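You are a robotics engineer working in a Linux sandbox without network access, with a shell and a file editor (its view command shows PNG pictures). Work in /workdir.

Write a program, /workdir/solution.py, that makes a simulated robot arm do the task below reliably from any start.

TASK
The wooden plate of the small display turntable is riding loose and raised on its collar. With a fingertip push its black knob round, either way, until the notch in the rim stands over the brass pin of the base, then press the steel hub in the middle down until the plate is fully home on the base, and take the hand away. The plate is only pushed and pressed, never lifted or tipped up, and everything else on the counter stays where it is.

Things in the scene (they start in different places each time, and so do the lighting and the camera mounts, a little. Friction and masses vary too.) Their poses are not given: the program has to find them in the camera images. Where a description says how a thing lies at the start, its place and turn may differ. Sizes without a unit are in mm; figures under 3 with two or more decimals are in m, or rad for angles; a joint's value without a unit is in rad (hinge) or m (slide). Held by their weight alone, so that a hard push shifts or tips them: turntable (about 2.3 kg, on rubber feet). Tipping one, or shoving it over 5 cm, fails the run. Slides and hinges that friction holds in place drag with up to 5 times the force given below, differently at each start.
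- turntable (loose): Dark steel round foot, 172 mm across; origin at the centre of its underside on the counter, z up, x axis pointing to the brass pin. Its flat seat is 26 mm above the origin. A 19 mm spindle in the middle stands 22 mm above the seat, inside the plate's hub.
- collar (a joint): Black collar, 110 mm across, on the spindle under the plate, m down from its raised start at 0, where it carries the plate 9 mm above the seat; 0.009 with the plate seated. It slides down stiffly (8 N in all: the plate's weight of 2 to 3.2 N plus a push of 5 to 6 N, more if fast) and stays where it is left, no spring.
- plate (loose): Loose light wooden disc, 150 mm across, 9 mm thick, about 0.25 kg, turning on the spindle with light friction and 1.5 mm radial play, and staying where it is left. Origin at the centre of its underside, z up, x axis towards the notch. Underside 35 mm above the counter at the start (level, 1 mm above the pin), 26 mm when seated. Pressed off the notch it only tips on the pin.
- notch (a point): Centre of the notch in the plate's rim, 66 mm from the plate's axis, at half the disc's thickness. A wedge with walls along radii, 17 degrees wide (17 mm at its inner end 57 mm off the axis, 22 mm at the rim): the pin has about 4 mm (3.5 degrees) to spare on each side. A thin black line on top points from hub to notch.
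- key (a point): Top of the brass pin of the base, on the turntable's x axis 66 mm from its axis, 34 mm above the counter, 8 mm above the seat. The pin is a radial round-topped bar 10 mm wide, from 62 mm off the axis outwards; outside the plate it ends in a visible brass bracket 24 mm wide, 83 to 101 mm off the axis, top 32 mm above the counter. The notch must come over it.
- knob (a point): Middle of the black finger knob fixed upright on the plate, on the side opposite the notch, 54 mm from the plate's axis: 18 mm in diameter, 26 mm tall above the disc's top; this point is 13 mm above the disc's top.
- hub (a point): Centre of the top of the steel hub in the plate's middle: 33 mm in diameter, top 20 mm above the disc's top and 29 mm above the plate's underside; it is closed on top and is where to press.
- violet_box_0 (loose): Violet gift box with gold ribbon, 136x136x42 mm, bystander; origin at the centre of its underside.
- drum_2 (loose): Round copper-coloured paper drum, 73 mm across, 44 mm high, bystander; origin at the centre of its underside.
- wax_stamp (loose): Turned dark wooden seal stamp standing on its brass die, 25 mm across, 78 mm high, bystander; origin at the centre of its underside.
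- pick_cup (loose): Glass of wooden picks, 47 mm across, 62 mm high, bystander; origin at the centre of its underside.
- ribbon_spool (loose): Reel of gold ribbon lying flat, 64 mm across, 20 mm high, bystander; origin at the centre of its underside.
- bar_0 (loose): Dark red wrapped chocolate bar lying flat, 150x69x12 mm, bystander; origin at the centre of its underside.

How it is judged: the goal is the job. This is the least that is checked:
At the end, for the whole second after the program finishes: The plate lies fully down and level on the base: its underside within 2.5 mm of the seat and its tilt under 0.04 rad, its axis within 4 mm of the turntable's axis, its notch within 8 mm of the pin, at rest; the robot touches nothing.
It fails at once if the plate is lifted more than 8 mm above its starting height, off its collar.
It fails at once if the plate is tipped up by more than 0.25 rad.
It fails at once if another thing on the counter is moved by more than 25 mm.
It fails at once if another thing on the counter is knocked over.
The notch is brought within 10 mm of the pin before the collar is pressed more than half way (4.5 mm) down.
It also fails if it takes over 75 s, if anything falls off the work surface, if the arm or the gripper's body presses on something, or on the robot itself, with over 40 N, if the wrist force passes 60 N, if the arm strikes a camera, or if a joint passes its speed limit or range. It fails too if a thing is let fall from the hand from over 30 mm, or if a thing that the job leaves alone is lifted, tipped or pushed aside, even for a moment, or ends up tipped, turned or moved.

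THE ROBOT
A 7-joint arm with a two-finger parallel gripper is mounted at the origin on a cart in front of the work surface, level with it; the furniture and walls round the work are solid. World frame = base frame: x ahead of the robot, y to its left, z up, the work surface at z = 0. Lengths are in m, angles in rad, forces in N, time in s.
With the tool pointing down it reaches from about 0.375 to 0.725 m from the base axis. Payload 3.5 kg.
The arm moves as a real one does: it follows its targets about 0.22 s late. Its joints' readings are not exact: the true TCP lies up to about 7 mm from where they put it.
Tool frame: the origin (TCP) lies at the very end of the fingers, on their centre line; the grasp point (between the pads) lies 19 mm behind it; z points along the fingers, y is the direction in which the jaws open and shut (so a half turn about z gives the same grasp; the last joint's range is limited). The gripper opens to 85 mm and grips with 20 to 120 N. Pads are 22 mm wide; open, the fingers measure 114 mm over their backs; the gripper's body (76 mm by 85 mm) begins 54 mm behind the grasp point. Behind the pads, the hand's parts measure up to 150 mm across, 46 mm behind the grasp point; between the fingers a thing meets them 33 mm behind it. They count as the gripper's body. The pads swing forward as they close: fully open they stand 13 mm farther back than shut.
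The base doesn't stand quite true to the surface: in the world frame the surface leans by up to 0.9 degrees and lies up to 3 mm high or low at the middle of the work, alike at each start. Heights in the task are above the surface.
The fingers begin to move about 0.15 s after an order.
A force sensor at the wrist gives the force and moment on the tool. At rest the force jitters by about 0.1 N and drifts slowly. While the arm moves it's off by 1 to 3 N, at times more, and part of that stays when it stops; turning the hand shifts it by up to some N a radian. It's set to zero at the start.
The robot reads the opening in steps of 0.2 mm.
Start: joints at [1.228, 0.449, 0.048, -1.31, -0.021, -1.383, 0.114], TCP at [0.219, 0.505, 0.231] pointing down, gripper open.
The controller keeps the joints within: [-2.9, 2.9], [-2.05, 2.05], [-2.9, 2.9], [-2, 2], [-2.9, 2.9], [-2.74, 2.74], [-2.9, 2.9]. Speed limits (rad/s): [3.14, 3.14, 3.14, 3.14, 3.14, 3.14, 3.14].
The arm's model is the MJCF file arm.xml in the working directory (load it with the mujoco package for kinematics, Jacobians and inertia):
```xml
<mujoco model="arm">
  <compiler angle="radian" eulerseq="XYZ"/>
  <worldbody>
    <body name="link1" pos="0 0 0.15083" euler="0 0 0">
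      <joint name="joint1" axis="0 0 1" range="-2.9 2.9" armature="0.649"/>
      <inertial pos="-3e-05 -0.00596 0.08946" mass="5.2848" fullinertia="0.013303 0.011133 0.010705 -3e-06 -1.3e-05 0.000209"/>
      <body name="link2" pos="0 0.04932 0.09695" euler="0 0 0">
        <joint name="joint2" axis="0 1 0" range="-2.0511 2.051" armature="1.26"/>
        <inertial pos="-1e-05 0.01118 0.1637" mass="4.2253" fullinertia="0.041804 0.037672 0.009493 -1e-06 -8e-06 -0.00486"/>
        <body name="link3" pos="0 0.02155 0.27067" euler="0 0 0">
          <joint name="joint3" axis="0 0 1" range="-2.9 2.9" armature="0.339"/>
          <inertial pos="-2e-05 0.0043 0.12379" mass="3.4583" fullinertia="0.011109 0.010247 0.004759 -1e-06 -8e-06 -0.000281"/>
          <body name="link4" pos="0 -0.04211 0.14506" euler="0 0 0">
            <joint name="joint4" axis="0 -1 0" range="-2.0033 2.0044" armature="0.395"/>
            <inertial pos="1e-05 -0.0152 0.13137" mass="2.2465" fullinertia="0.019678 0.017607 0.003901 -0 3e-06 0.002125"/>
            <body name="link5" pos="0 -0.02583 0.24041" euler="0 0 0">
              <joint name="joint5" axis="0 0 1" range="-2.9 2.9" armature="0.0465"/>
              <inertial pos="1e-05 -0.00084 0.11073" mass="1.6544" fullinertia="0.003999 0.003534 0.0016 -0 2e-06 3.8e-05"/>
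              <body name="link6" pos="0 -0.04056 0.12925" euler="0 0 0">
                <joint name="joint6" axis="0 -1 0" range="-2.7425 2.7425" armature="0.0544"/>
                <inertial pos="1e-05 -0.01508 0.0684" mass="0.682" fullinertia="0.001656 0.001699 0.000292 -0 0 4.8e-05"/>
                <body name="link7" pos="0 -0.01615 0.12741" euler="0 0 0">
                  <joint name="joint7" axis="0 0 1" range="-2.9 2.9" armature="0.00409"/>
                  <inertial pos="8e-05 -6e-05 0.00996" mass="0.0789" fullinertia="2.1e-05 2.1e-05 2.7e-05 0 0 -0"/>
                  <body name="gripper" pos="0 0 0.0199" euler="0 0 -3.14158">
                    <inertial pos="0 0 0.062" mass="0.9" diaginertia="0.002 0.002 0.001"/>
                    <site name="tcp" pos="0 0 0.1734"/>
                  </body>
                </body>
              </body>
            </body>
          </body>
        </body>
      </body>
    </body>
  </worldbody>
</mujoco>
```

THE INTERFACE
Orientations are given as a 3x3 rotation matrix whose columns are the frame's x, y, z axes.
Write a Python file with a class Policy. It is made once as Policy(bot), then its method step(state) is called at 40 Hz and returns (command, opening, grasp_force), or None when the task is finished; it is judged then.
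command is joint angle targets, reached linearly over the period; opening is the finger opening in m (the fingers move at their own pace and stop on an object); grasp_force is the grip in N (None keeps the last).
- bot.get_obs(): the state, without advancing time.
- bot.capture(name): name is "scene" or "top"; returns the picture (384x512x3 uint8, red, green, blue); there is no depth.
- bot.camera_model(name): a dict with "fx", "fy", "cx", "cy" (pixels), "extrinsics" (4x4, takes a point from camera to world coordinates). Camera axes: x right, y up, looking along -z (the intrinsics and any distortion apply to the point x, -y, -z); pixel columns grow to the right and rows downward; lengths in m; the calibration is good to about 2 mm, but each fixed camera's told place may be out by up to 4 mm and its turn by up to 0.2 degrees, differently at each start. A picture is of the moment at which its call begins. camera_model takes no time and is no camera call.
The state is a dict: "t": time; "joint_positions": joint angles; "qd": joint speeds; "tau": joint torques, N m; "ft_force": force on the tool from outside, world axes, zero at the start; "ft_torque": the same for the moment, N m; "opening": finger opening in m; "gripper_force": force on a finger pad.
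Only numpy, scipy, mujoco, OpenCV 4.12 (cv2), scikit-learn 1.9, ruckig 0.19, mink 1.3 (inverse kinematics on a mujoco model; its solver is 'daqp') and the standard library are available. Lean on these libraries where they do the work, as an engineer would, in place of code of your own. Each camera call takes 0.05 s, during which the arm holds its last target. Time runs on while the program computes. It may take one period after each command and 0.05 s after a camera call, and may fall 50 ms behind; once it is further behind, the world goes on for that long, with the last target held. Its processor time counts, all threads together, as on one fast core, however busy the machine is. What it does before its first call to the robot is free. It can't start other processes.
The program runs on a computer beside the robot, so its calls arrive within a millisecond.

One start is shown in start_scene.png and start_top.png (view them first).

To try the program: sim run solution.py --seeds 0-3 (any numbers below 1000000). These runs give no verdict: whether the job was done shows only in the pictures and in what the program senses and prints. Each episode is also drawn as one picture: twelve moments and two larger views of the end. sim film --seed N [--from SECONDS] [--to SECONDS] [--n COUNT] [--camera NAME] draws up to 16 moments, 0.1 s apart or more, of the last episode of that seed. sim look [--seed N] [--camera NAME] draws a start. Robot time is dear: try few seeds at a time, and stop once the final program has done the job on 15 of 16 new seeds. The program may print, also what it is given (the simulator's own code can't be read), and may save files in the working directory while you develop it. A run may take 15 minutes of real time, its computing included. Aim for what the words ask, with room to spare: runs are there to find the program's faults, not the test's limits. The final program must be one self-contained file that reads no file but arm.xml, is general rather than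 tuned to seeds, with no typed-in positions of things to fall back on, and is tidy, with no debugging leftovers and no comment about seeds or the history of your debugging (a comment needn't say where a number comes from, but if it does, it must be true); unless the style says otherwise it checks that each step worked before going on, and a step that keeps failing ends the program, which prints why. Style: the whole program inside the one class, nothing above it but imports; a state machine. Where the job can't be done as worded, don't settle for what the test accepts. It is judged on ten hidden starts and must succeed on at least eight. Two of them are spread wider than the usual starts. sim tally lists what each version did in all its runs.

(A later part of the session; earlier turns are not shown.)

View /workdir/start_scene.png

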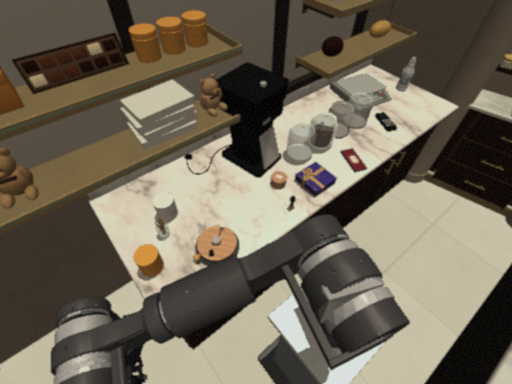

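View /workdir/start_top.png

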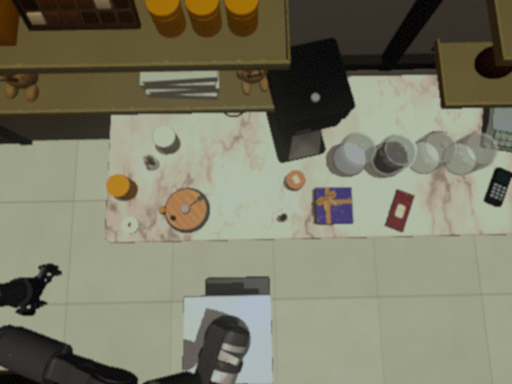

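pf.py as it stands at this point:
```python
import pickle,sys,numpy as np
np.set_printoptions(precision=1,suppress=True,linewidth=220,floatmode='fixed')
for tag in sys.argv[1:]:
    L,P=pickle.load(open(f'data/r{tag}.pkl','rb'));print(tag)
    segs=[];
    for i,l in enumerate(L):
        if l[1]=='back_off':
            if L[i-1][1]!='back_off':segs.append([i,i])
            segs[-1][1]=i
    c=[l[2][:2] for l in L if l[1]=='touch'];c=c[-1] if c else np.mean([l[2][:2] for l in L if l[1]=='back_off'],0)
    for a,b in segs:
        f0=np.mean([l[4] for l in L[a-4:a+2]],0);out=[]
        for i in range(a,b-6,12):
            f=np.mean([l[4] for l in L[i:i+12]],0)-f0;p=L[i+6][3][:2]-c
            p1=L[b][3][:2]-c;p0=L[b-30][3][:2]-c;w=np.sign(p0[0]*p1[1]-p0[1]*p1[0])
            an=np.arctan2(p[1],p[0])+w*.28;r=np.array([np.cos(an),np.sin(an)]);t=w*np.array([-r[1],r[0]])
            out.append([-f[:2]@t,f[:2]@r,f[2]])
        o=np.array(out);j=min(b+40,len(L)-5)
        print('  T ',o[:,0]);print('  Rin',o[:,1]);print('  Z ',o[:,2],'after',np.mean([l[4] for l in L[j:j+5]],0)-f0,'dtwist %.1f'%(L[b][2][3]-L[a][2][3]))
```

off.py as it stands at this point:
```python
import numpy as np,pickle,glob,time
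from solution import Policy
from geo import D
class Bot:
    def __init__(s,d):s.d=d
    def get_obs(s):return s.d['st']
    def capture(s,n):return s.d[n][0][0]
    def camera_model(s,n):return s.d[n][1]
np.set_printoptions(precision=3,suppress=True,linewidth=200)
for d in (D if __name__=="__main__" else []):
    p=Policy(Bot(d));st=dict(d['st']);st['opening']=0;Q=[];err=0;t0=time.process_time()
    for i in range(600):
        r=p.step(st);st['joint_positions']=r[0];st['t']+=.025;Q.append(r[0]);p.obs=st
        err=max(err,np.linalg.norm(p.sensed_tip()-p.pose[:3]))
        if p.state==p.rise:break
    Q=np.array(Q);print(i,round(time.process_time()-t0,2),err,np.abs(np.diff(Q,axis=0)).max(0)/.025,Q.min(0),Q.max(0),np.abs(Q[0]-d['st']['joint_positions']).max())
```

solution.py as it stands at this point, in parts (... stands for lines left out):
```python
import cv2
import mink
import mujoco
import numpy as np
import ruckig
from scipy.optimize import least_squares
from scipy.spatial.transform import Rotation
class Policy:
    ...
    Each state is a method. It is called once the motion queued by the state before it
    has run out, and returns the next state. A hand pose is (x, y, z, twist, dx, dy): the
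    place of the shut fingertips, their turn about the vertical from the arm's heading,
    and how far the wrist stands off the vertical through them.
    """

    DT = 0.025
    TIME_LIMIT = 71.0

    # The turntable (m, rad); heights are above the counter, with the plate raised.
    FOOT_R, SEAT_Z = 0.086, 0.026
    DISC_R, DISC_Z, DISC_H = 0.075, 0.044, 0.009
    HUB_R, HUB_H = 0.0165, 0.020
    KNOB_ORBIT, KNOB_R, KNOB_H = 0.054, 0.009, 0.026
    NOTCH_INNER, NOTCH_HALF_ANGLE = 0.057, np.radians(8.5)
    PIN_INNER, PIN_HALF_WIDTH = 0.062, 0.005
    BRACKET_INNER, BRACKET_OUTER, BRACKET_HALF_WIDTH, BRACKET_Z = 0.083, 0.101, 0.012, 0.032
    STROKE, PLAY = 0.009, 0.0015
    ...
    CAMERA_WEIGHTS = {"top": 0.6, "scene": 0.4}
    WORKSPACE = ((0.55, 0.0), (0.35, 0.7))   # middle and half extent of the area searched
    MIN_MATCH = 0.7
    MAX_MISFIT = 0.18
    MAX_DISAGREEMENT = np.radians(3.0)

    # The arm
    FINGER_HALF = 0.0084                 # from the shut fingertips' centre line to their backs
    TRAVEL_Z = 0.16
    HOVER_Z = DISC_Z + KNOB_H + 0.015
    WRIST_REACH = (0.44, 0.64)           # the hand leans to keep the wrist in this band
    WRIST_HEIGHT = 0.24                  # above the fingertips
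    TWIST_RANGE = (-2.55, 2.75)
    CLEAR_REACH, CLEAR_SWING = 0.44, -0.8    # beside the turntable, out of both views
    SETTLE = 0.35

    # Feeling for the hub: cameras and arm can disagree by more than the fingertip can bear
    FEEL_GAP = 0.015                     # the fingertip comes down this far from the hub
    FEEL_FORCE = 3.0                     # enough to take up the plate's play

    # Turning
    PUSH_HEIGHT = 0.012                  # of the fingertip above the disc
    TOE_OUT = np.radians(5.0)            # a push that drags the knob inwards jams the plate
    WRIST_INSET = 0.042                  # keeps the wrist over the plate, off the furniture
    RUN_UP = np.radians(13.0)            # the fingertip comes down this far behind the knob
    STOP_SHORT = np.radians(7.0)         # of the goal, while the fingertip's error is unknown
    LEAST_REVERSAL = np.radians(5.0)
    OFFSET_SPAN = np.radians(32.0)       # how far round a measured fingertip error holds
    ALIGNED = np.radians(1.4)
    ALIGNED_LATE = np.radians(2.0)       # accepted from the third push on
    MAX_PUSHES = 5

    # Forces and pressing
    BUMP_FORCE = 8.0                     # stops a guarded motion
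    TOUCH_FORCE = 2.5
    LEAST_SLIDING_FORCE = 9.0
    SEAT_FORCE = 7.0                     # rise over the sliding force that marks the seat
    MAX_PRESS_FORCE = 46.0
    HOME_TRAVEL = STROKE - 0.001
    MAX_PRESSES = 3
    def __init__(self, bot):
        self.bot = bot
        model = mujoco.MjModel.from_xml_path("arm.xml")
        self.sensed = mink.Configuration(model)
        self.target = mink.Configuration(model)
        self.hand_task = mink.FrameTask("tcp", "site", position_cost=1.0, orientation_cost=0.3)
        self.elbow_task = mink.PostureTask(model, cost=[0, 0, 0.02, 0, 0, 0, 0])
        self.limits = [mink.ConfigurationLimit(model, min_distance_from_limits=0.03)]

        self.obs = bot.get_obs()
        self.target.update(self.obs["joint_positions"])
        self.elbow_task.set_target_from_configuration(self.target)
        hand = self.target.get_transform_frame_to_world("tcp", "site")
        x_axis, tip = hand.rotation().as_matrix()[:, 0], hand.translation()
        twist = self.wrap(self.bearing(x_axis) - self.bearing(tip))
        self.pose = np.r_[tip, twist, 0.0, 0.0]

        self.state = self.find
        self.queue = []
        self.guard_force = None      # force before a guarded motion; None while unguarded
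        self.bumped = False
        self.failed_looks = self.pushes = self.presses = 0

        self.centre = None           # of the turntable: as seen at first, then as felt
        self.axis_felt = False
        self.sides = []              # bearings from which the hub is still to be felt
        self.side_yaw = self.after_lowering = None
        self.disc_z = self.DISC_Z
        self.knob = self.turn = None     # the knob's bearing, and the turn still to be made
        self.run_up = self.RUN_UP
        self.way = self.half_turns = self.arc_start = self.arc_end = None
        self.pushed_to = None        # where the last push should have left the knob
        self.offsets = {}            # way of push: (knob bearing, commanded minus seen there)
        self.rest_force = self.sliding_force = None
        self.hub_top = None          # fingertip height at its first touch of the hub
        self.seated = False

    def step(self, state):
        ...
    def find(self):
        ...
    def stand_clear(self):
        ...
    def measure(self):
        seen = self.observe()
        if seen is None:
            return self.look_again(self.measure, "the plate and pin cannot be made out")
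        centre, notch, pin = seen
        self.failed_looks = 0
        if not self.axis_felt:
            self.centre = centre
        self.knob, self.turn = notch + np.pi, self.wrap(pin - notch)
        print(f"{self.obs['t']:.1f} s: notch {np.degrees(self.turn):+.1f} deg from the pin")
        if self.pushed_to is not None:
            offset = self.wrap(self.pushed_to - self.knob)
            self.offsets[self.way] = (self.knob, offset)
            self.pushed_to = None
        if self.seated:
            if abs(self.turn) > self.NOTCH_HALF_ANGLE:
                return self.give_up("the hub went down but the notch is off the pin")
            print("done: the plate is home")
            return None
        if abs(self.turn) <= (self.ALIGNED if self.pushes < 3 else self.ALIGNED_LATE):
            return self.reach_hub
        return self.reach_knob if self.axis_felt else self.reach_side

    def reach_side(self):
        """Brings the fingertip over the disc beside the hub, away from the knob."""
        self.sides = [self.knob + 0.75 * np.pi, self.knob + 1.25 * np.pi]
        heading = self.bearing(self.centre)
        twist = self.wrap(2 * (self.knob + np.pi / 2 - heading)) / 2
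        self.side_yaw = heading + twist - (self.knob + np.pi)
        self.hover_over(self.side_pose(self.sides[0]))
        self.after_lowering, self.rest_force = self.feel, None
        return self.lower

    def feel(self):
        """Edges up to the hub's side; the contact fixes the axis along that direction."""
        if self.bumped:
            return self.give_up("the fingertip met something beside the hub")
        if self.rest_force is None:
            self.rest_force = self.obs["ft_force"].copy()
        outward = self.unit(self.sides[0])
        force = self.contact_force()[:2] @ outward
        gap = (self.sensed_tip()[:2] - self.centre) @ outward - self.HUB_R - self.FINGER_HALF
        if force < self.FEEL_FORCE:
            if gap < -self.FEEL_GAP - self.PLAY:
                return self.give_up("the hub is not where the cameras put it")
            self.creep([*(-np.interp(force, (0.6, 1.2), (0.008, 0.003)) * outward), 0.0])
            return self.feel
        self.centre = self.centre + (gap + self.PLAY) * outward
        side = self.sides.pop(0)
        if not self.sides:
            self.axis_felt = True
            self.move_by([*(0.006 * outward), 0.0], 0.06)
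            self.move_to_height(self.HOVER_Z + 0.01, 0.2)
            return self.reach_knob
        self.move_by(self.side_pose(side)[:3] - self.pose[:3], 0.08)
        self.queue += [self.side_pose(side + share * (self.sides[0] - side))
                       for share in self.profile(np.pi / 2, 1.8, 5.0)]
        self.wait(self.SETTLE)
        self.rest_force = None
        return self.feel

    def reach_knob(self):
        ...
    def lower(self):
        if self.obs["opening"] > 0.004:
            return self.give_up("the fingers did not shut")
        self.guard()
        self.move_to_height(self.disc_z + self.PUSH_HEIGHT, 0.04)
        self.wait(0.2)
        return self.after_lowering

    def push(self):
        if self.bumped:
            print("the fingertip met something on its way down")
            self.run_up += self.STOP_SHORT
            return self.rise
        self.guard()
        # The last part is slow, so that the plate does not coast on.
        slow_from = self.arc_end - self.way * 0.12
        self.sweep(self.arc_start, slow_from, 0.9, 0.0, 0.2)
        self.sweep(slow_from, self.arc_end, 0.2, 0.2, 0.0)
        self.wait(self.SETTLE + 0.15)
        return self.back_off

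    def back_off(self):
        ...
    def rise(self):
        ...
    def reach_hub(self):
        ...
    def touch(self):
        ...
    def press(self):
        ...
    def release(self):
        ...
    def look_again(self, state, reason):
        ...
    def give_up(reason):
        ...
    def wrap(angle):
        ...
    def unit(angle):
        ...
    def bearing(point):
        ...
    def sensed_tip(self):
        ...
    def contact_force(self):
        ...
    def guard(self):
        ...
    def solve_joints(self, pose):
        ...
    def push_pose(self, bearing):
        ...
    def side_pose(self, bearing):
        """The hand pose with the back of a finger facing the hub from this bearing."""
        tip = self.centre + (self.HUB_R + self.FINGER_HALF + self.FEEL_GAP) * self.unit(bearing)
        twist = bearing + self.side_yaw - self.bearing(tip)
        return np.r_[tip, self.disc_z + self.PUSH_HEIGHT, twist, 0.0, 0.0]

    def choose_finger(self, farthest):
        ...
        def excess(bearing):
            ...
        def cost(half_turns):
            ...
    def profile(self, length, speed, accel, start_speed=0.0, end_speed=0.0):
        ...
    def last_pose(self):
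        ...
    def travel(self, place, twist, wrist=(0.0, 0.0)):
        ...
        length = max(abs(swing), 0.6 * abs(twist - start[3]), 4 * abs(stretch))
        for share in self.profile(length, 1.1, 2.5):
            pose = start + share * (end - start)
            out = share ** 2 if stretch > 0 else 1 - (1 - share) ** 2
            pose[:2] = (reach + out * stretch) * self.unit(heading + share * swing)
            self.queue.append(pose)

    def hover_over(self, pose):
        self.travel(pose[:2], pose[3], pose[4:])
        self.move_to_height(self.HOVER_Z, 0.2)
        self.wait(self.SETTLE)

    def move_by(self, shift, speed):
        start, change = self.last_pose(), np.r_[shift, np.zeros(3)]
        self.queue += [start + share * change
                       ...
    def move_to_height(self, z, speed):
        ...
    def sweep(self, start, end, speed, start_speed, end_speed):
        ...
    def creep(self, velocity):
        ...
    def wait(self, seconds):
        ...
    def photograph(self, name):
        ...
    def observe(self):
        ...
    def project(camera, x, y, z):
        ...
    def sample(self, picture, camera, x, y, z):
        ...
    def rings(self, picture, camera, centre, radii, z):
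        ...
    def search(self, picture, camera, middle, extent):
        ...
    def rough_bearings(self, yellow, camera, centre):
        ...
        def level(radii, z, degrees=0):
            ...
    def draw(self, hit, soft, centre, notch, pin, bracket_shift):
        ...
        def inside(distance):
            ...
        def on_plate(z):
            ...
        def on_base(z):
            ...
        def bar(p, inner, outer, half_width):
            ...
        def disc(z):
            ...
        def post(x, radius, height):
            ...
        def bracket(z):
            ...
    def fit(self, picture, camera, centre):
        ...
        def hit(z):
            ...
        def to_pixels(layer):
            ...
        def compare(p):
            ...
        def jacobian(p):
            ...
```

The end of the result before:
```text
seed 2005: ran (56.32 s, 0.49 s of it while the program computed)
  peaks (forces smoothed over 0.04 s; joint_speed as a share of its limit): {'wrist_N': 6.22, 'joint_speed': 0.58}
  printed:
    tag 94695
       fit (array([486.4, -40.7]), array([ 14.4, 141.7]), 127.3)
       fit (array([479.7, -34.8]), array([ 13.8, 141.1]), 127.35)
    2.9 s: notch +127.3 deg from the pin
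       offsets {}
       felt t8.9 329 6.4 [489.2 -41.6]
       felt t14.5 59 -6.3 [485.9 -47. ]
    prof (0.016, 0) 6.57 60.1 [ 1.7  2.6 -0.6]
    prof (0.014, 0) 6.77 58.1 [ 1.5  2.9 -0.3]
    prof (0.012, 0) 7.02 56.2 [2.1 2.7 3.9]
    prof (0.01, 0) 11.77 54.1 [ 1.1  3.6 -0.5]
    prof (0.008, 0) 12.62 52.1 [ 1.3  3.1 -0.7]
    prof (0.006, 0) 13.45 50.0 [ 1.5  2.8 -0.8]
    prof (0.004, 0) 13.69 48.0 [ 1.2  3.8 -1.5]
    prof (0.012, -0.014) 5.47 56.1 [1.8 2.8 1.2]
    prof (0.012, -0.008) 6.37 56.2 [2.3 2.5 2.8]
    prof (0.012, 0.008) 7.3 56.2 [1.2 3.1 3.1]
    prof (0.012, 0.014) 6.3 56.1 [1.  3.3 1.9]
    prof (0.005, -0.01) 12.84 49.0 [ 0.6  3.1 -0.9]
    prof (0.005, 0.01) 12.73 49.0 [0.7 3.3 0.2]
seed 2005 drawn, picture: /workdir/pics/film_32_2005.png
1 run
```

```bash
cd /workdir; python - <<'E'
s=open('solution.py').read()
def R(a,b):
    global s
    assert s.count(a)==1,a
    s=s.replace(a,b)
R("FINGER_HALF = 0.0084                 # from the shut fingertips' centre line to their backs","FINGER_HALF = 0.014                  # centre line to back of a shut finger, above its thin tip")
R("PUSH_HEIGHT = 0.012","PUSH_HEIGHT = 0.009")
R("    FEEL_GAP =","    FEEL_HEIGHT = 0.006                  # of the fingertip above the disc\n    FEEL_GAP =")
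R("self.disc_z + self.PUSH_HEIGHT, twist, 0.0, 0.0]","self.disc_z + self.FEEL_HEIGHT, twist, 0.0, 0.0]")
R("self.move_to_height(self.disc_z + self.PUSH_HEIGHT, 0.04)","self.move_to_height(self.work_z, 0.045)")
R("""    def hover_over(self, pose):
""","""    def hover_over(self, pose):
        self.work_z = pose[2]
""")
R("self.side_yaw = self.after_lowering = None","self.side_yaw = self.work_z = self.after_lowering = None")
R("""    ALIGNED = np.radians(1.4)
    ALIGNED_LATE = np.radians(2.0)       # accepted from the third push on
    MAX_PUSHES = 5
""","""    MAX_PUSHES = 4
    ALIGNED = np.radians([1.4, 1.4, 1.4, 2.0, 3.0])      # by the number of pushes made
""")
R("(self.ALIGNED if self.pushes < 3 else self.ALIGNED_LATE)","self.ALIGNED[self.pushes]")
R("LEAST_REVERSAL = np.radians(5.0)","LEAST_REVERSAL = np.radians(3.0)")
R("TIME_LIMIT = 71.0","TIME_LIMIT = 72.0")
open('solution.py','w').write(s)
w=open('wrap.py').read()
w+='''    def release(s):
        print('   hub_top',round(s.hub_top*1e3,1),np.round(s.centre,2));return super().release()
'''
open('wrap.py','w').write(w)
E
cat solution.py wrap.py > dev.py; (for s in 2001 2005 2007 7; do sim run dev.py --seeds $s; done) | tee o.txt; python pf.py $(grep tag o.txt | awk '{print $2}')
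```

```text
seed 2001: ran (48.4 s, 1.68 s of it while the program computed)
  peaks (forces smoothed over 0.04 s; joint_speed as a share of its limit): {'wrist_N': 19.5, 'joint_speed': 0.64}
  printed:
    tag 20072
       fit (array([589.7, -13.9]), array([ 65.6, 164.5]), 98.83)
       fit (array([586.2, -14.7]), array([ 64.9, 163.5]), 98.65)
    2.8 s: notch +98.8 deg from the pin
       offsets {}
       felt t9.5 20 -1.5 [586.9 -14.8]
       felt t15.3 110 -10.6 [590.6 -24.7]
       deflection 0.01 0.02
       fit (array([589.4, -12.3]), array([155.9, 165.5]), 9.62)
       fit (array([585.3, -12.6]), array([156.8, 164.8]), 8.01)
    26.5 s: notch +9.0 deg from the pin
       offsets {1: [336.2, 0.9]}
       deflection 0.19 -0.12
       fit (array([589.6, -12.3]), array([164.8, 165.3]), 0.5)
       fit (array([585.6, -12.4]), array([164.4, 165. ]), 0.6)
    35.3 s: notch +0.5 deg from the pin
       offsets {1: [344.6, 1.4]}
    the hub went down 9.1 mm under 16 N
       hub_top 62.4 [ 0.59 -0.02]
       fit (array([590.1, -12.1]), array([164.7, 165.6]), 0.91)
       fit (array([586.2, -12.6]), array([164.5, 165. ]), 0.5)
    46.5 s: notch +0.7 deg from the pin
    done: the plate is home
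       offsets {1: [344.6, 1.4]}
seed 2001 drawn, picture: /workdir/pics/film_33_2001.png
1 run
seed 2005: ran (47.17 s, 1.57 s of it while the program computed)
  peaks (forces smoothed over 0.04 s; joint_speed as a share of its limit): {'wrist_N': 22.59, 'joint_speed': 0.59}
  printed:
    tag 94695
       fit (array([486.4, -40.7]), array([ 14.4, 141.7]), 127.3)
       fit (array([479.7, -34.8]), array([ 13.8, 141.1]), 127.35)
    2.9 s: notch +127.3 deg from the pin
       offsets {}
       felt t8.8 329 7.1 [489.8 -41.9]
       felt t14.2 59 -6.4 [486.5 -47.5]
       deflection 0.06 -0.03
       fit (array([487. , -39.4]), array([133.4, 142.4]), 8.97)
       fit (array([479.8, -32.9]), array([134.1, 142.2]), 8.1)
    24.7 s: notch +8.6 deg from the pin
       offsets {1: [313.7, 0.8]}
       deflection 0.02 -0.06
       fit (array([487. , -39.4]), array([141.9, 142.2]), 0.3)
       fit (array([479.8, -32.9]), array([142.5, 142.1]), -0.48)
    33.3 s: notch -0.0 deg from the pin
       offsets {1: [322.2, 0.9]}
    the hub went down 9.1 mm under 18 N
       hub_top 62.7 [ 0.49 -0.05]
       fit (array([487.3, -39.1]), array([142.1, 142.6]), 0.42)
       fit (array([480.1, -33.2]), array([142.5, 142.1]), -0.42)
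    45.4 s: notch +0.1 deg from the pin
    done: the plate is home
       offsets {1: [322.2, 0.9]}
seed 2005 drawn, picture: /workdir/pics/film_34_2005.png
1 run
seed 2007: ran (46.4 s, 1.38 s of it while the program computed)
  peaks (forces smoothed over 0.04 s; joint_speed as a share of its limit): {'wrist_N': 20.33, 'joint_speed': 0.59}
  printed:
    tag 66999
       fit (array([559.8, -13.5]), array([120.1,  57.6]), -62.55)
       fit (array([555.4, -13.9]), array([120.3,  57.7]), -62.57)
    2.8 s: notch -62.6 deg from the pin
       offsets {}
       felt t10.1 75 -6.5 [556.4 -19.9]
       felt t15.3 165 -5.2 [561.4 -21.2]
       deflection 0.06 -0.1
       fit (array([558.3, -13.1]), array([64.7, 56.5]), -8.19)
       fit (array([554.2, -13.8]), array([64.4, 56.7]), -7.64)
    24.9 s: notch -8.0 deg from the pin
       offsets {-1: [244.6, 0.1]}
       deflection 0.01 -0.04
       fit (array([558.5, -12.7]), array([57.2, 56.3]), -0.92)
       fit (array([554.3, -13.4]), array([57.5, 56.6]), -0.93)
    33.5 s: notch -0.9 deg from the pin
       offsets {-1: [237.3, -0.7]}
    the hub went down 9.1 mm under 16 N
       hub_top 62.6 [ 0.56 -0.02]
       fit (array([558.7, -12.6]), array([57. , 56.4]), -0.59)
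       fit (array([554.5, -13.3]), array([57.3, 56.7]), -0.56)
    44.6 s: notch -0.6 deg from the pin
    done: the plate is home
       offsets {-1: [237.3, -0.7]}
seed 2007 drawn, picture: /workdir/pics/film_35_2007.png
1 run
seed 7: ran (48.13 s, 1.57 s of it while the program computed)
  peaks (forces smoothed over 0.04 s; joint_speed as a share of its limit): {'wrist_N': 20.5, 'joint_speed': 0.63}
  printed:
    tag 05037
       fit (array([629.8,  78.3]), array([175.5, 261.6]), 86.1)
       fit (array([623.1,  80. ]), array([175.9, 261.1]), 85.21)
    2.7 s: notch +85.7 deg from the pin
       offsets {}
       felt t10.3 131 -8.5 [632.7  72.6]
       felt t14.8 221 1.2 [631.8  71.8]
       deflection 0.27 0.55
       fit (array([628.8,  79.2]), array([255.5, 262.4]), 6.96)
       fit (array([622. ,  80.6]), array([255.1, 262.1]), 6.95)
    26.0 s: notch +7.0 deg from the pin
       offsets {1: [435.3, -0.9]}
       deflection 0.0 0.08
       fit (array([628.7,  79.1]), array([262.3, 262.9]), 0.6)
       fit (array([622. ,  80.4]), array([261.9, 262.2]), 0.32)
    35.0 s: notch +0.5 deg from the pin
       offsets {1: [442.1, -0.7]}
    the hub went down 9.2 mm under 17 N
       hub_top 63.1 [0.63 0.07]
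       fit (array([629.2,  79.5]), array([262.4, 262.5]), 0.1)
       fit (array([621.5,  80.7]), array([261.7, 262.5]), 0.79)
    46.3 s: notch +0.4 deg from the pin
    done: the plate is home
       offsets {1: [442.1, -0.7]}
seed 7 drawn, picture: /workdir/pics/film_36_7.png
1 run
20072
  T  [-0.0  0.2  0.1  0.8  1.1  0.8  0.4  0.6  0.4  0.2  0.3  0.3]
  Rin [ 0.1  0.1 -0.2 -1.0 -1.0 -0.2 -0.4  0.0  0.5 -0.4 -0.0  0.0]
  Z  [ 0.1  0.0  0.4  0.6  0.2 -0.2 -0.6 -0.3  0.1 -0.6 -0.5 -0.7] after [-0.1  0.7  0.3] dtwist 1.8
  T  [-0.0 -0.0 -0.0  0.5  0.7  0.8  0.9]
  Rin [ 0.0 -0.0  0.1  0.0 -0.6 -0.3  0.2]
  Z  [-0.1  0.4  0.4 -0.3 -0.2 -0.2 -0.4] after [-0.3 -0.1  0.1] dtwist 0.4
94695
  T  [0.1 0.1 0.4 0.9 0.5 0.5 0.9 0.6 0.3 0.6 0.4 0.6 0.6 0.6]
  Rin [ 0.0  0.1  0.0 -0.3 -0.1 -0.3 -0.0 -0.2  0.1  0.3  0.4  0.1  0.1 -0.1]
  Z  [ 0.1  0.1  0.2  0.2  0.6  0.3  0.3 -0.2 -0.2 -0.2 -0.1 -0.4 -0.4 -0.4] after [ 0.2 -0.2  0.7] dtwist 2.5
  T  [0.1 0.3 0.1 0.3 0.7 0.8 0.6]
  Rin [-0.1 -0.0 -0.1 -0.2 -0.2 -0.4 -0.3]
  Z  [ 0.2  0.4  0.2  0.0 -0.1 -0.1  0.0] after [0.2 0.6 0.6] dtwist 0.4
66999
  T  [ 0.0 -0.0  0.4  1.2  1.2  1.2  1.2  1.0  1.2  1.0]
  Rin [-0.0 -0.2 -0.4 -0.7 -0.6 -1.0 -0.8 -0.5 -0.6 -0.4]
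  Z  [-0.1 -0.1 -0.2 -0.1 -0.4  0.5  0.2 -0.5 -0.2 -0.7] after [-0.2  0.2  0.2] dtwist -1.1
  T  [ 0.1 -0.2 -0.2  1.1  1.0  0.7  0.9]
  Rin [-0.1 -0.0 -0.1 -0.4 -0.4 -0.3 -0.3]
  Z  [-0.1 -0.0 -0.1  0.7 -0.3 -0.7 -0.7] after [-0.6  0.7  0.6] dtwist -0.4
05037
  T  [-0.2 -0.1 -0.4  0.8  0.8  0.5  0.4  0.7  0.7  0.8  0.8  0.7]
  Rin [-0.1 -0.1  0.0 -0.3  0.6  0.8  0.5  0.1  0.1 -0.1 -0.1  0.1]
  Z  [ 0.1  0.2  0.7  0.6  0.7 -0.1 -0.2 -0.2  0.0  0.2  0.2  0.2] after [0.1 0.3 0.3] dtwist 1.5
  T  [-0.1  0.1  0.0  0.7  0.6  0.7  0.5]
  Rin [ 0.1  0.0  0.0 -0.3 -0.3 -0.5 -0.2]
  Z  [ 0.2  0.1  0.1 -0.3 -0.1 -0.1 -0.0] after [-0.5  0.2  0.7] dtwist 0.3
```

```bash
cd /workdir; python - <<'E'
s=open('solution.py').read()
def R(a,b):
    global s
    assert s.count(a)==1,a
    s=s.replace(a,b)
R("FEEL_GAP = 0.015","FEEL_GAP = 0.017")
R("# enough to take up the plate's play\n","# enough to take up the plate's play\n    MAX_FEELS = 2\n")
R("self.failed_looks = self.pushes","self.failed_looks = self.feels = self.pushes")
R('''away from the knob."""
''','''away from the knob."""
        if self.feels == self.MAX_FEELS:
            return self.give_up("the hub could not be found by touch")
        self.feels += 1
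''')
R('''            return self.give_up("the fingertip met something beside the hub")
''','''            print("the fingertip met something on its way down")
            return self.rise
''')
R('''                return self.give_up("the hub is not where the cameras put it")
''','''                print("the hub is not where the cameras put it")
                return self.rise
''')
R("""    # Feeling for the hub: cameras and arm can disagree by more than the fingertip can bear""","""    # Feeling for the hub: cameras and arm can disagree by more than a finger's back is wide""")
open('solution.py','w').write(s)
E
python - <<'E'
from off import *
rng=np.random.default_rng(0);lo=np.full(7,9.);hi=-lo;v=np.zeros(7);E=0;wx=0;N=[];T=[]
import io,contextlib
for k in range(80):
    p=Policy(Bot(D[0]));st=dict(D[0]['st']);st['opening']=0
    c=np.array([rng.uniform(.41,.66),rng.uniform(-.17,.22)]);pin=rng.uniform(0,6.28);S={'n':rng.uniform(0,6.28)};off=np.radians(rng.uniform(-2,2))
    p.search=lambda *a:c
    def ob():
        if p.pushed_to is not None:S['n']=p.pushed_to+off-np.pi
        return c,S['n'],pin
    p.observe=ob;Q=[]
    with contextlib.redirect_stdout(io.StringIO()):
      while p.state!=p.press:
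        f=np.array([0,0,3.*(p.state==p.touch and p.pose[2]<.064)])
        d=p.pose[:2]-c
        if p.state==p.feel and np.linalg.norm(d)<.029:f[:2]=4*d/np.linalg.norm(d)
        st['ft_force']=f
        r=p.step(st);st['joint_positions']=r[0];st['t']+=.025;Q.append(r[0]);p.obs=st
        E=max(E,np.linalg.norm(p.sensed_tip()-p.pose[:3]));wx=max(wx,np.hypot(*p.sensed.data.body('link7').xpos[:2]))
    Q=np.array(Q);lo=np.minimum(lo,Q.min(0));hi=np.maximum(hi,Q.max(0));v=np.maximum(v,abs(np.diff(Q,axis=0)).max(0)*40);N.append(p.pushes);T.append(st['t'])
print(lo,hi,v,E,wx,np.bincount(N),max(T))
E
awk 'length>100{print NR": "length}' solution.py; sim run solution.py --seeds 3000-3007
```

```text
[-1.014  0.235 -0.013 -1.973 -0.284 -1.547 -2.654] [ 1.233  0.841  0.05  -1.006  0.207 -0.611  2.738] [1.303 0.981 0.262 1.663 0.477 1.547 2.041] 0.000297801811923292 0.6572195156205066 [ 1  3 73  3] 48.674999999998306
seed 3000: ran (45.49 s, 1.34 s of it while the program computed)
  peaks (forces smoothed over 0.04 s; joint_speed as a share of its limit): {'wrist_N': 20.46, 'joint_speed': 0.59}
  printed:
    2.6 s: notch +72.7 deg from the pin
    23.0 s: notch +8.5 deg from the pin
    32.1 s: notch +0.6 deg from the pin
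    the hub went down 9.1 mm under 16 N
    43.8 s: notch +0.5 deg from the pin
    done: the plate is home
seed 3001: ran (48.39 s, 1.49 s of it while the program computed)
  peaks (forces smoothed over 0.04 s; joint_speed as a share of its limit): {'wrist_N': 21.99, 'joint_speed': 0.62}
  printed:
    2.8 s: notch -127.4 deg from the pin
    26.0 s: notch -7.8 deg from the pin
    34.6 s: notch -1.0 deg from the pin
    the hub went down 9.1 mm under 17 N
    46.7 s: notch -0.8 deg from the pin
    done: the plate is home
seed 3002: ran (48.03 s, 1.46 s of it while the program computed)
  peaks (forces smoothed over 0.04 s; joint_speed as a share of its limit): {'wrist_N': 19.7, 'joint_speed': 0.69}
  printed:
    2.9 s: notch +111.5 deg from the pin
    25.0 s: notch +8.6 deg from the pin
    34.0 s: notch +0.3 deg from the pin
    the hub went down 9.1 mm under 16 N
    46.3 s: notch +0.3 deg from the pin
    done: the plate is home
seed 3003: ran (48.1 s, 1.55 s of it while the program computed)
  peaks (forces smoothed over 0.04 s; joint_speed as a share of its limit): {'wrist_N': 20.53, 'joint_speed': 0.57}
  printed:
    2.7 s: notch +165.8 deg from the pin
    26.4 s: notch +9.0 deg from the pin
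    35.2 s: notch -0.7 deg from the pin
    the hub went down 9.1 mm under 17 N
    46.3 s: notch -0.4 deg from the pin
    done: the plate is home
seed 3004: ran (55.59 s, 2.07 s of it while the program computed)
  peaks (forces smoothed over 0.04 s; joint_speed as a share of its limit): {'wrist_N': 20.14, 'joint_speed': 0.58}
  printed:
    2.5 s: notch -86.5 deg from the pin
    25.6 s: notch -7.0 deg from the pin
    34.3 s: notch -1.4 deg from the pin
    42.8 s: notch +0.2 deg from the pin
    the hub went down 9.1 mm under 17 N
    53.8 s: notch +0.2 deg from the pin
    done: the plate is home
seed 3005: ran (48.36 s, 1.46 s of it while the program computed)
  peaks (forces smoothed over 0.04 s; joint_speed as a share of its limit): {'wrist_N': 20.69, 'joint_speed': 0.6}
  printed:
    2.5 s: notch -158.6 deg from the pin
    26.1 s: notch -7.0 deg from the pin
    34.7 s: notch -0.7 deg from the pin
    the hub went down 9.1 mm under 16 N
    46.6 s: notch -0.5 deg from the pin
    done: the plate is home
seed 3006: ran (48.32 s, 1.54 s of it while the program computed)
  peaks (forces smoothed over 0.04 s; joint_speed as a share of its limit): {'wrist_N': 20.83, 'joint_speed': 0.7}
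  printed:
    2.9 s: notch +101.7 deg from the pin
    25.3 s: notch +8.3 deg from the pin
    34.4 s: notch +0.8 deg from the pin
    the hub went down 9.1 mm under 17 N
    46.6 s: notch +0.8 deg from the pin
    done: the plate is home
seed 3007: ran (47.88 s, 1.45 s of it while the program computed)
  peaks (forces smoothed over 0.04 s; joint_speed as a share of its limit): {'wrist_N': 20.06, 'joint_speed': 0.61}
  printed:
    2.6 s: notch +131.8 deg from the pin
    25.1 s: notch +6.9 deg from the pin
    35.1 s: notch +0.8 deg from the pin
    the hub went down 9.1 mm under 16 N
    46.1 s: notch +0.8 deg from the pin
    done: the plate is home
seed 3000 drawn, picture: /workdir/pics/film_44_3000.png
seed 3001 drawn, picture: /workdir/pics/film_44_3001.png
seed 3002 drawn, picture: /workdir/pics/film_44_3002.png
seed 3003 drawn, picture: /workdir/pics/film_44_3003.png
seed 3004 drawn, picture: /workdir/pics/film_44_3004.png
seed 3005 drawn, picture: /workdir/pics/film_44_3005.png
seed 3006 drawn, picture: /workdir/pics/film_44_3006.png
seed 3007 drawn, picture: /workdir/pics/film_44_3007.png
8 run
```

```bash
cd /workdir; sim run solution.py --seeds 3008-3015 | grep -v drawn; python - <<'E'
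import cv2,glob,numpy as np
from off import *
p=Policy(Bot(D[0]));T=[];W=[]
for s in range(3000,3016):
    im=cv2.imread(sorted(glob.glob(f'pics/film_*_{s}.png'))[-1]);top=im[675:1125,:600]
    sm=cv2.resize(top,(512,384),interpolation=cv2.INTER_AREA)[:,:,::-1].astype('f4');cam=D[0]['top'][1]
    c=p.search(sm,cam,(.55,0),(.3,.3));u,v=(np.array(p.project(cam,*c,.04))*600/512).astype(int)
    T.append(cv2.resize(top[v-40:v+40,u-40:u+40],None,fx=2.4,fy=2.4,interpolation=cv2.INTER_CUBIC))
    a=cv2.resize(im[:225,:300],(600,450),interpolation=cv2.INTER_CUBIC)[130:370,130:450];b=im[675:1125,600:][130:370,130:450]
    W.append(np.hstack([a,b]))
cv2.imwrite('z.png',np.vstack([np.hstack(T[:8]),np.hstack(T[8:])]))
cv2.imwrite('z2.png',cv2.resize(np.vstack([np.hstack((W+[W[0]*0]*2)[i:i+3]) for i in range(0,18,3)]),None,fx=.9,fy=.9,interpolation=cv2.INTER_AREA))
E
sim tally
```

View /workdir/z.png

View /workdir/z2.png

```text
seed 3008: ran (45.99 s, 1.47 s of it while the program computed)
  peaks (forces smoothed over 0.04 s; joint_speed as a share of its limit): {'wrist_N': 21.55, 'joint_speed': 0.6}
  printed:
    2.6 s: notch -145.6 deg from the pin
    24.8 s: notch -7.0 deg from the pin
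    33.4 s: notch -0.5 deg from the pin
    the hub went down 9.1 mm under 17 N
    44.3 s: notch -0.3 deg from the pin
    done: the plate is home
seed 3009: ran (48.84 s, 1.47 s of it while the program computed)
  peaks (forces smoothed over 0.04 s; joint_speed as a share of its limit): {'wrist_N': 20.38, 'joint_speed': 0.65}
  printed:
    2.6 s: notch -172.7 deg from the pin
    25.6 s: notch -28.0 deg from the pin
    36.0 s: notch -0.3 deg from the pin
    the hub went down 9.1 mm under 17 N
    47.1 s: notch -0.3 deg from the pin
    done: the plate is home
seed 3010: ran (48.31 s, 1.66 s of it while the program computed)
  peaks (forces smoothed over 0.04 s; joint_speed as a share of its limit): {'wrist_N': 21.54, 'joint_speed': 0.65}
  printed:
    2.8 s: notch +75.0 deg from the pin
    26.6 s: notch +7.7 deg from the pin
    35.4 s: notch +1.2 deg from the pin
    the hub went down 9.1 mm under 17 N
    46.4 s: notch +0.6 deg from the pin
    done: the plate is home
seed 3011: ran (44.93 s, 1.46 s of it while the program computed)
  peaks (forces smoothed over 0.04 s; joint_speed as a share of its limit): {'wrist_N': 22.02, 'joint_speed': 0.55}
  printed:
    2.6 s: notch +41.4 deg from the pin
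    23.3 s: notch +8.5 deg from the pin
    32.2 s: notch +0.1 deg from the pin
    the hub went down 9.1 mm under 17 N
    43.1 s: notch +0.3 deg from the pin
    done: the plate is home
seed 3012: ran (49.36 s, 1.96 s of it while the program computed)
  peaks (forces smoothed over 0.04 s; joint_speed as a share of its limit): {'wrist_N': 20.05, 'joint_speed': 0.57}
  printed:
    3.0 s: notch -130.3 deg from the pin
    27.2 s: notch -8.5 deg from the pin
    36.1 s: notch -0.2 deg from the pin
    the hub went down 9.1 mm under 16 N
    47.5 s: notch -0.5 deg from the pin
    done: the plate is home
seed 3013: ran (48.39 s, 1.57 s of it while the program computed)
  peaks (forces smoothed over 0.04 s; joint_speed as a share of its limit): {'wrist_N': 20.09, 'joint_speed': 0.6}
  printed:
    2.9 s: notch -103.2 deg from the pin
    25.3 s: notch -9.8 deg from the pin
    34.4 s: notch +0.5 deg from the pin
    the hub went down 9.1 mm under 16 N
    46.6 s: notch +0.3 deg from the pin
    done: the plate is home
seed 3014: ran (49.14 s, 1.44 s of it while the program computed)
  peaks (forces smoothed over 0.04 s; joint_speed as a share of its limit): {'wrist_N': 20.48, 'joint_speed': 0.63}
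  printed:
    2.9 s: notch +92.4 deg from the pin
    27.2 s: notch +9.2 deg from the pin
    36.1 s: notch +0.3 deg from the pin
    the hub went down 9.1 mm under 16 N
    47.4 s: notch +0.3 deg from the pin
    done: the plate is home
seed 3015: ran (50.23 s, 1.27 s of it while the program computed)
  peaks (forces smoothed over 0.04 s; joint_speed as a share of its limit): {'wrist_N': 21.51, 'joint_speed': 0.63}
  printed:
    2.7 s: notch +149.0 deg from the pin
    27.6 s: notch +6.6 deg from the pin
    36.6 s: notch +1.1 deg from the pin
    the hub went down 9.1 mm under 17 N
    48.5 s: notch +0.6 deg from the pin
    done: the plate is home
8 run
versions 1-1: 8 runs
version 2, dev.py: 1 runs, on seeds 1; peak wrist force 44 N, highest fall 0 mm, largest shift of a thing to be left alone 0 mm
version 3, dev.py: 4 runs, on seeds 1-4; peak wrist force 21 N, highest fall 0 mm, largest shift of a thing to be left alone 0 mm
version 4, dev.py: 3 runs, on seeds 7,109,135; peak wrist force 21 N, highest fall 0 mm, largest shift of a thing to be left alone 0 mm
version 5, dev_over.py: 1 runs, on seeds 7; peak wrist force 20 N, highest fall 0 mm, largest shift of a thing to be left alone 0 mm
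version 6, dev_miss.py: 1 runs, on seeds 2; peak wrist force 19 N, highest fall 0 mm, largest shift of a thing to be left alone 0 mm
version 7, dev_miss.py: 1 runs, on seeds 4; peak wrist force 51 N, highest fall 0 mm, largest shift of a thing to be left alone 0 mm
version 8, solution.py: 8 runs, on seeds 2000-2007; peak wrist force 21 N, highest fall 0 mm, largest shift of a thing to be left alone 0 mm
version 9, dev.py: 3 runs, on seeds 2001,2005,2007; peak wrist force 20 N, highest fall 0 mm, largest shift of a thing to be left alone 0 mm
version 10, dev4.py: 1 runs, on seeds 2005; peak wrist force 7 N, highest fall 0 mm, largest shift of a thing to be left alone 0 mm
version 11, dev4.py: 1 runs, on seeds 2005; peak wrist force 6 N, highest fall 0 mm, largest shift of a thing to be left alone 0 mm
version 12, dev.py: 4 runs, on seeds 7,2001,2005,2007; peak wrist force 23 N, highest fall 0 mm, largest shift of a thing to be left alone 0 mm
version 13, solution.py as it stands: 16 runs, on seeds 3000-3015; peak wrist force 22 N, highest fall 0 mm, largest shift of a thing to be left alone 0 mm
```

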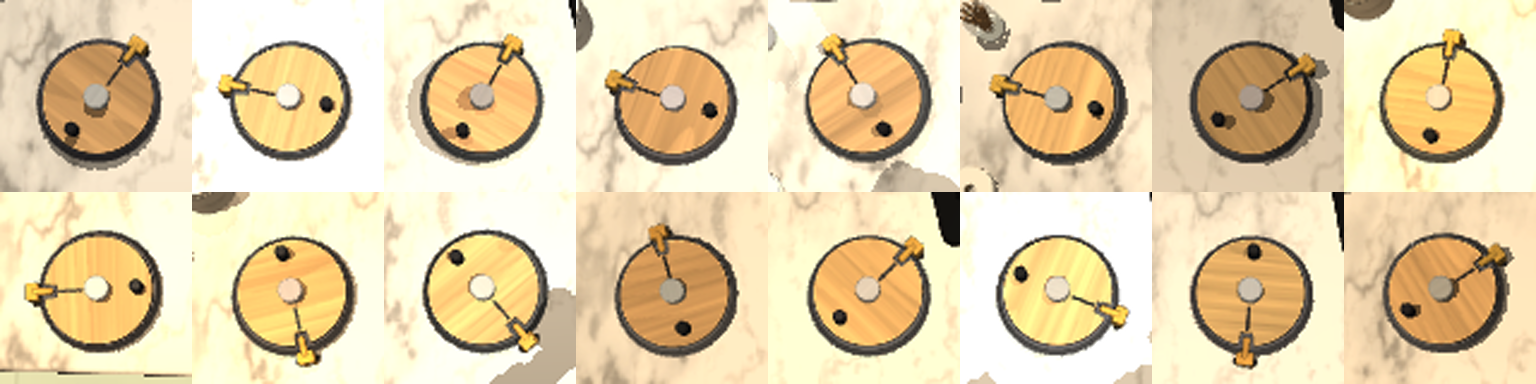

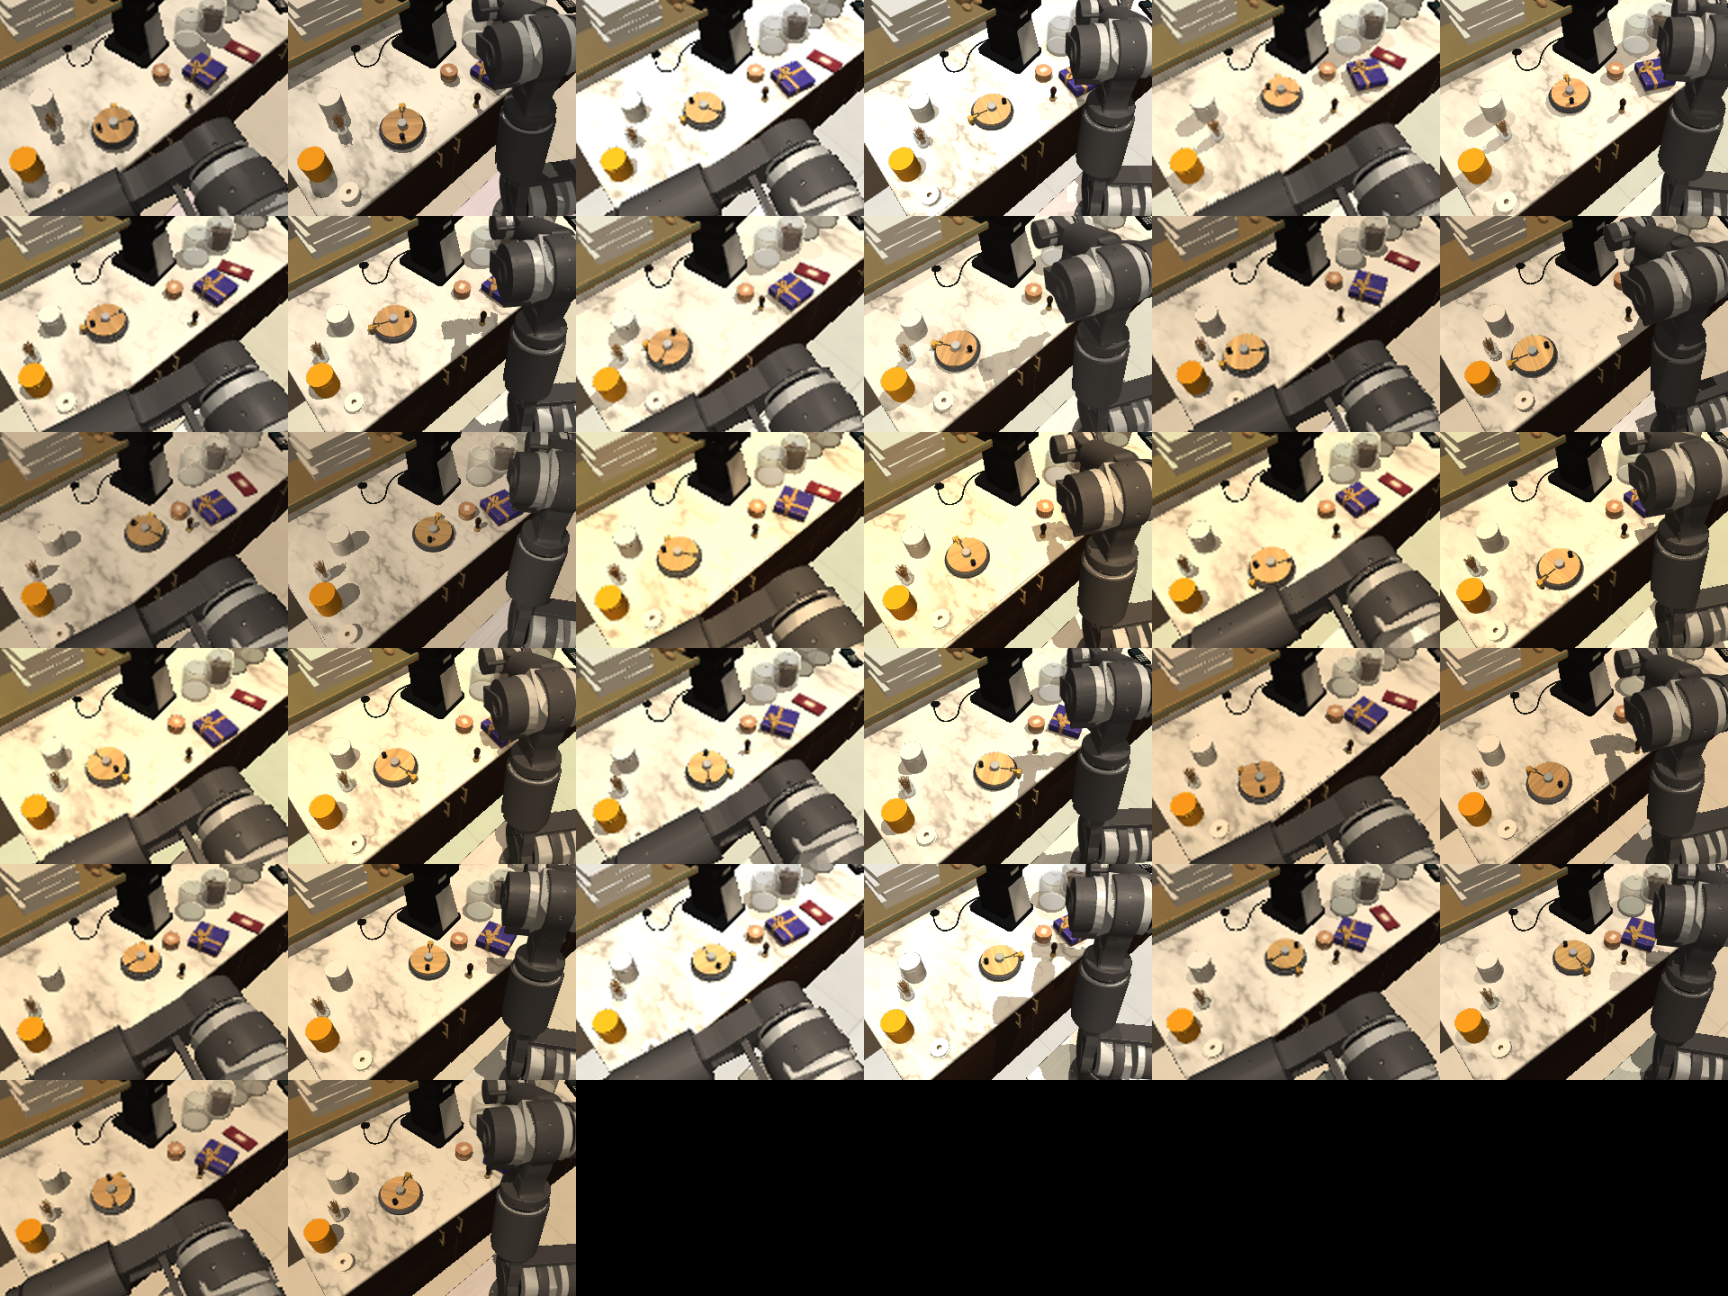

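```bash
cd /workdir; sed -n 1,82p solution.py; grep -n -i -E "seed|debug|pickle|open\(" solution.py; for c in $(grep -oE "\b[A-Z][A-Z_]{3,}\b" solution.py | sort -u); do [ $(grep -c "$c" solution.py) -lt 2 ] && echo unused $c; done; rm -f dev*.py solx.py tv*.py v1.py probe.py o.txt looks.txt
```

```text
import cv2
import mink
import mujoco
import numpy as np
import ruckig
from scipy.optimize import least_squares
from scipy.spatial.transform import Rotation


class Policy:
    """Turns the plate by its knob until the notch is over the pin, then presses it home.

    find -> stand_clear -> measure, and from there one of:
        reach_side -> lower -> feel (twice)         finds the plate's axis by touch, once
        reach_knob -> lower -> push -> back_off     turns the plate
        reach_hub -> touch -> press -> release      seats the plate
    After a push or a press: rise -> stand_clear -> measure, which also ends the job.

    Each state is a method. It is called once the motion queued by the state before it
    has run out, and returns the next state. A hand pose is (x, y, z, twist, dx, dy): the
    place of the shut fingertips, their turn about the vertical from the arm's heading,
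    and how far the wrist stands off the vertical through them.
    """

    DT = 0.025
    TIME_LIMIT = 72.0

    # The turntable (m, rad); heights are above the counter, with the plate raised.
    FOOT_R, SEAT_Z = 0.086, 0.026
    DISC_R, DISC_Z, DISC_H = 0.075, 0.044, 0.009
    HUB_R, HUB_H = 0.0165, 0.020
    KNOB_ORBIT, KNOB_R, KNOB_H = 0.054, 0.009, 0.026
    NOTCH_INNER, NOTCH_HALF_ANGLE = 0.057, np.radians(8.5)
    PIN_INNER, PIN_HALF_WIDTH = 0.062, 0.005
    BRACKET_INNER, BRACKET_OUTER, BRACKET_HALF_WIDTH, BRACKET_Z = 0.083, 0.101, 0.012, 0.032
    STROKE, PLAY = 0.009, 0.0015

    # Vision
    CAMERA_WEIGHTS = {"top": 0.6, "scene": 0.4}
    WORKSPACE = ((0.55, 0.0), (0.35, 0.7))   # middle and half extent of the area searched
    MIN_MATCH = 0.7
    MAX_MISFIT = 0.18
    MAX_DISAGREEMENT = np.radians(3.0)

    # The arm
    FINGER_HALF = 0.014                  # centre line to back of a shut finger, above its thin tip
    TRAVEL_Z = 0.16
    HOVER_Z = DISC_Z + KNOB_H + 0.015
    WRIST_REACH = (0.44, 0.64)           # the hand leans to keep the wrist in this band
    WRIST_HEIGHT = 0.24                  # above the fingertips
    TWIST_RANGE = (-2.55, 2.75)
    CLEAR_REACH, CLEAR_SWING = 0.44, -0.8    # beside the turntable, out of both views
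    SETTLE = 0.35

    # Feeling for the hub: cameras and arm can disagree by more than a finger's back is wide
    FEEL_HEIGHT = 0.006                  # of the fingertip above the disc
    FEEL_GAP = 0.017                     # the fingertip comes down this far from the hub
    FEEL_FORCE = 3.0                     # enough to take up the plate's play
    MAX_FEELS = 2

    # Turning
    PUSH_HEIGHT = 0.009                  # of the fingertip above the disc
    TOE_OUT = np.radians(5.0)            # a push that drags the knob inwards jams the plate
    WRIST_INSET = 0.042                  # keeps the wrist over the plate, off the furniture
    RUN_UP = np.radians(13.0)            # the fingertip comes down this far behind the knob
    STOP_SHORT = np.radians(7.0)         # of the goal, while the fingertip's error is unknown
    LEAST_REVERSAL = np.radians(3.0)
    OFFSET_SPAN = np.radians(32.0)       # how far round a measured fingertip error holds
    MAX_PUSHES = 4
    ALIGNED = np.radians([1.4, 1.4, 1.4, 2.0, 3.0])      # by the number of pushes made

    # Forces and pressing
    BUMP_FORCE = 8.0                     # stops a guarded motion
    TOUCH_FORCE = 2.5
    LEAST_SLIDING_FORCE = 9.0
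    SEAT_FORCE = 7.0                     # rise over the sliding force that marks the seat
    MAX_PRESS_FORCE = 46.0
    HOME_TRAVEL = STROKE - 0.001
    MAX_PRESSES = 3

    def __init__(self, bot):
        self.bot = bot
unused BORDER_REPLICATE
unused INTER_AREA
unused INTER_LINEAR
unused TM_CCOEFF_NORMED
```

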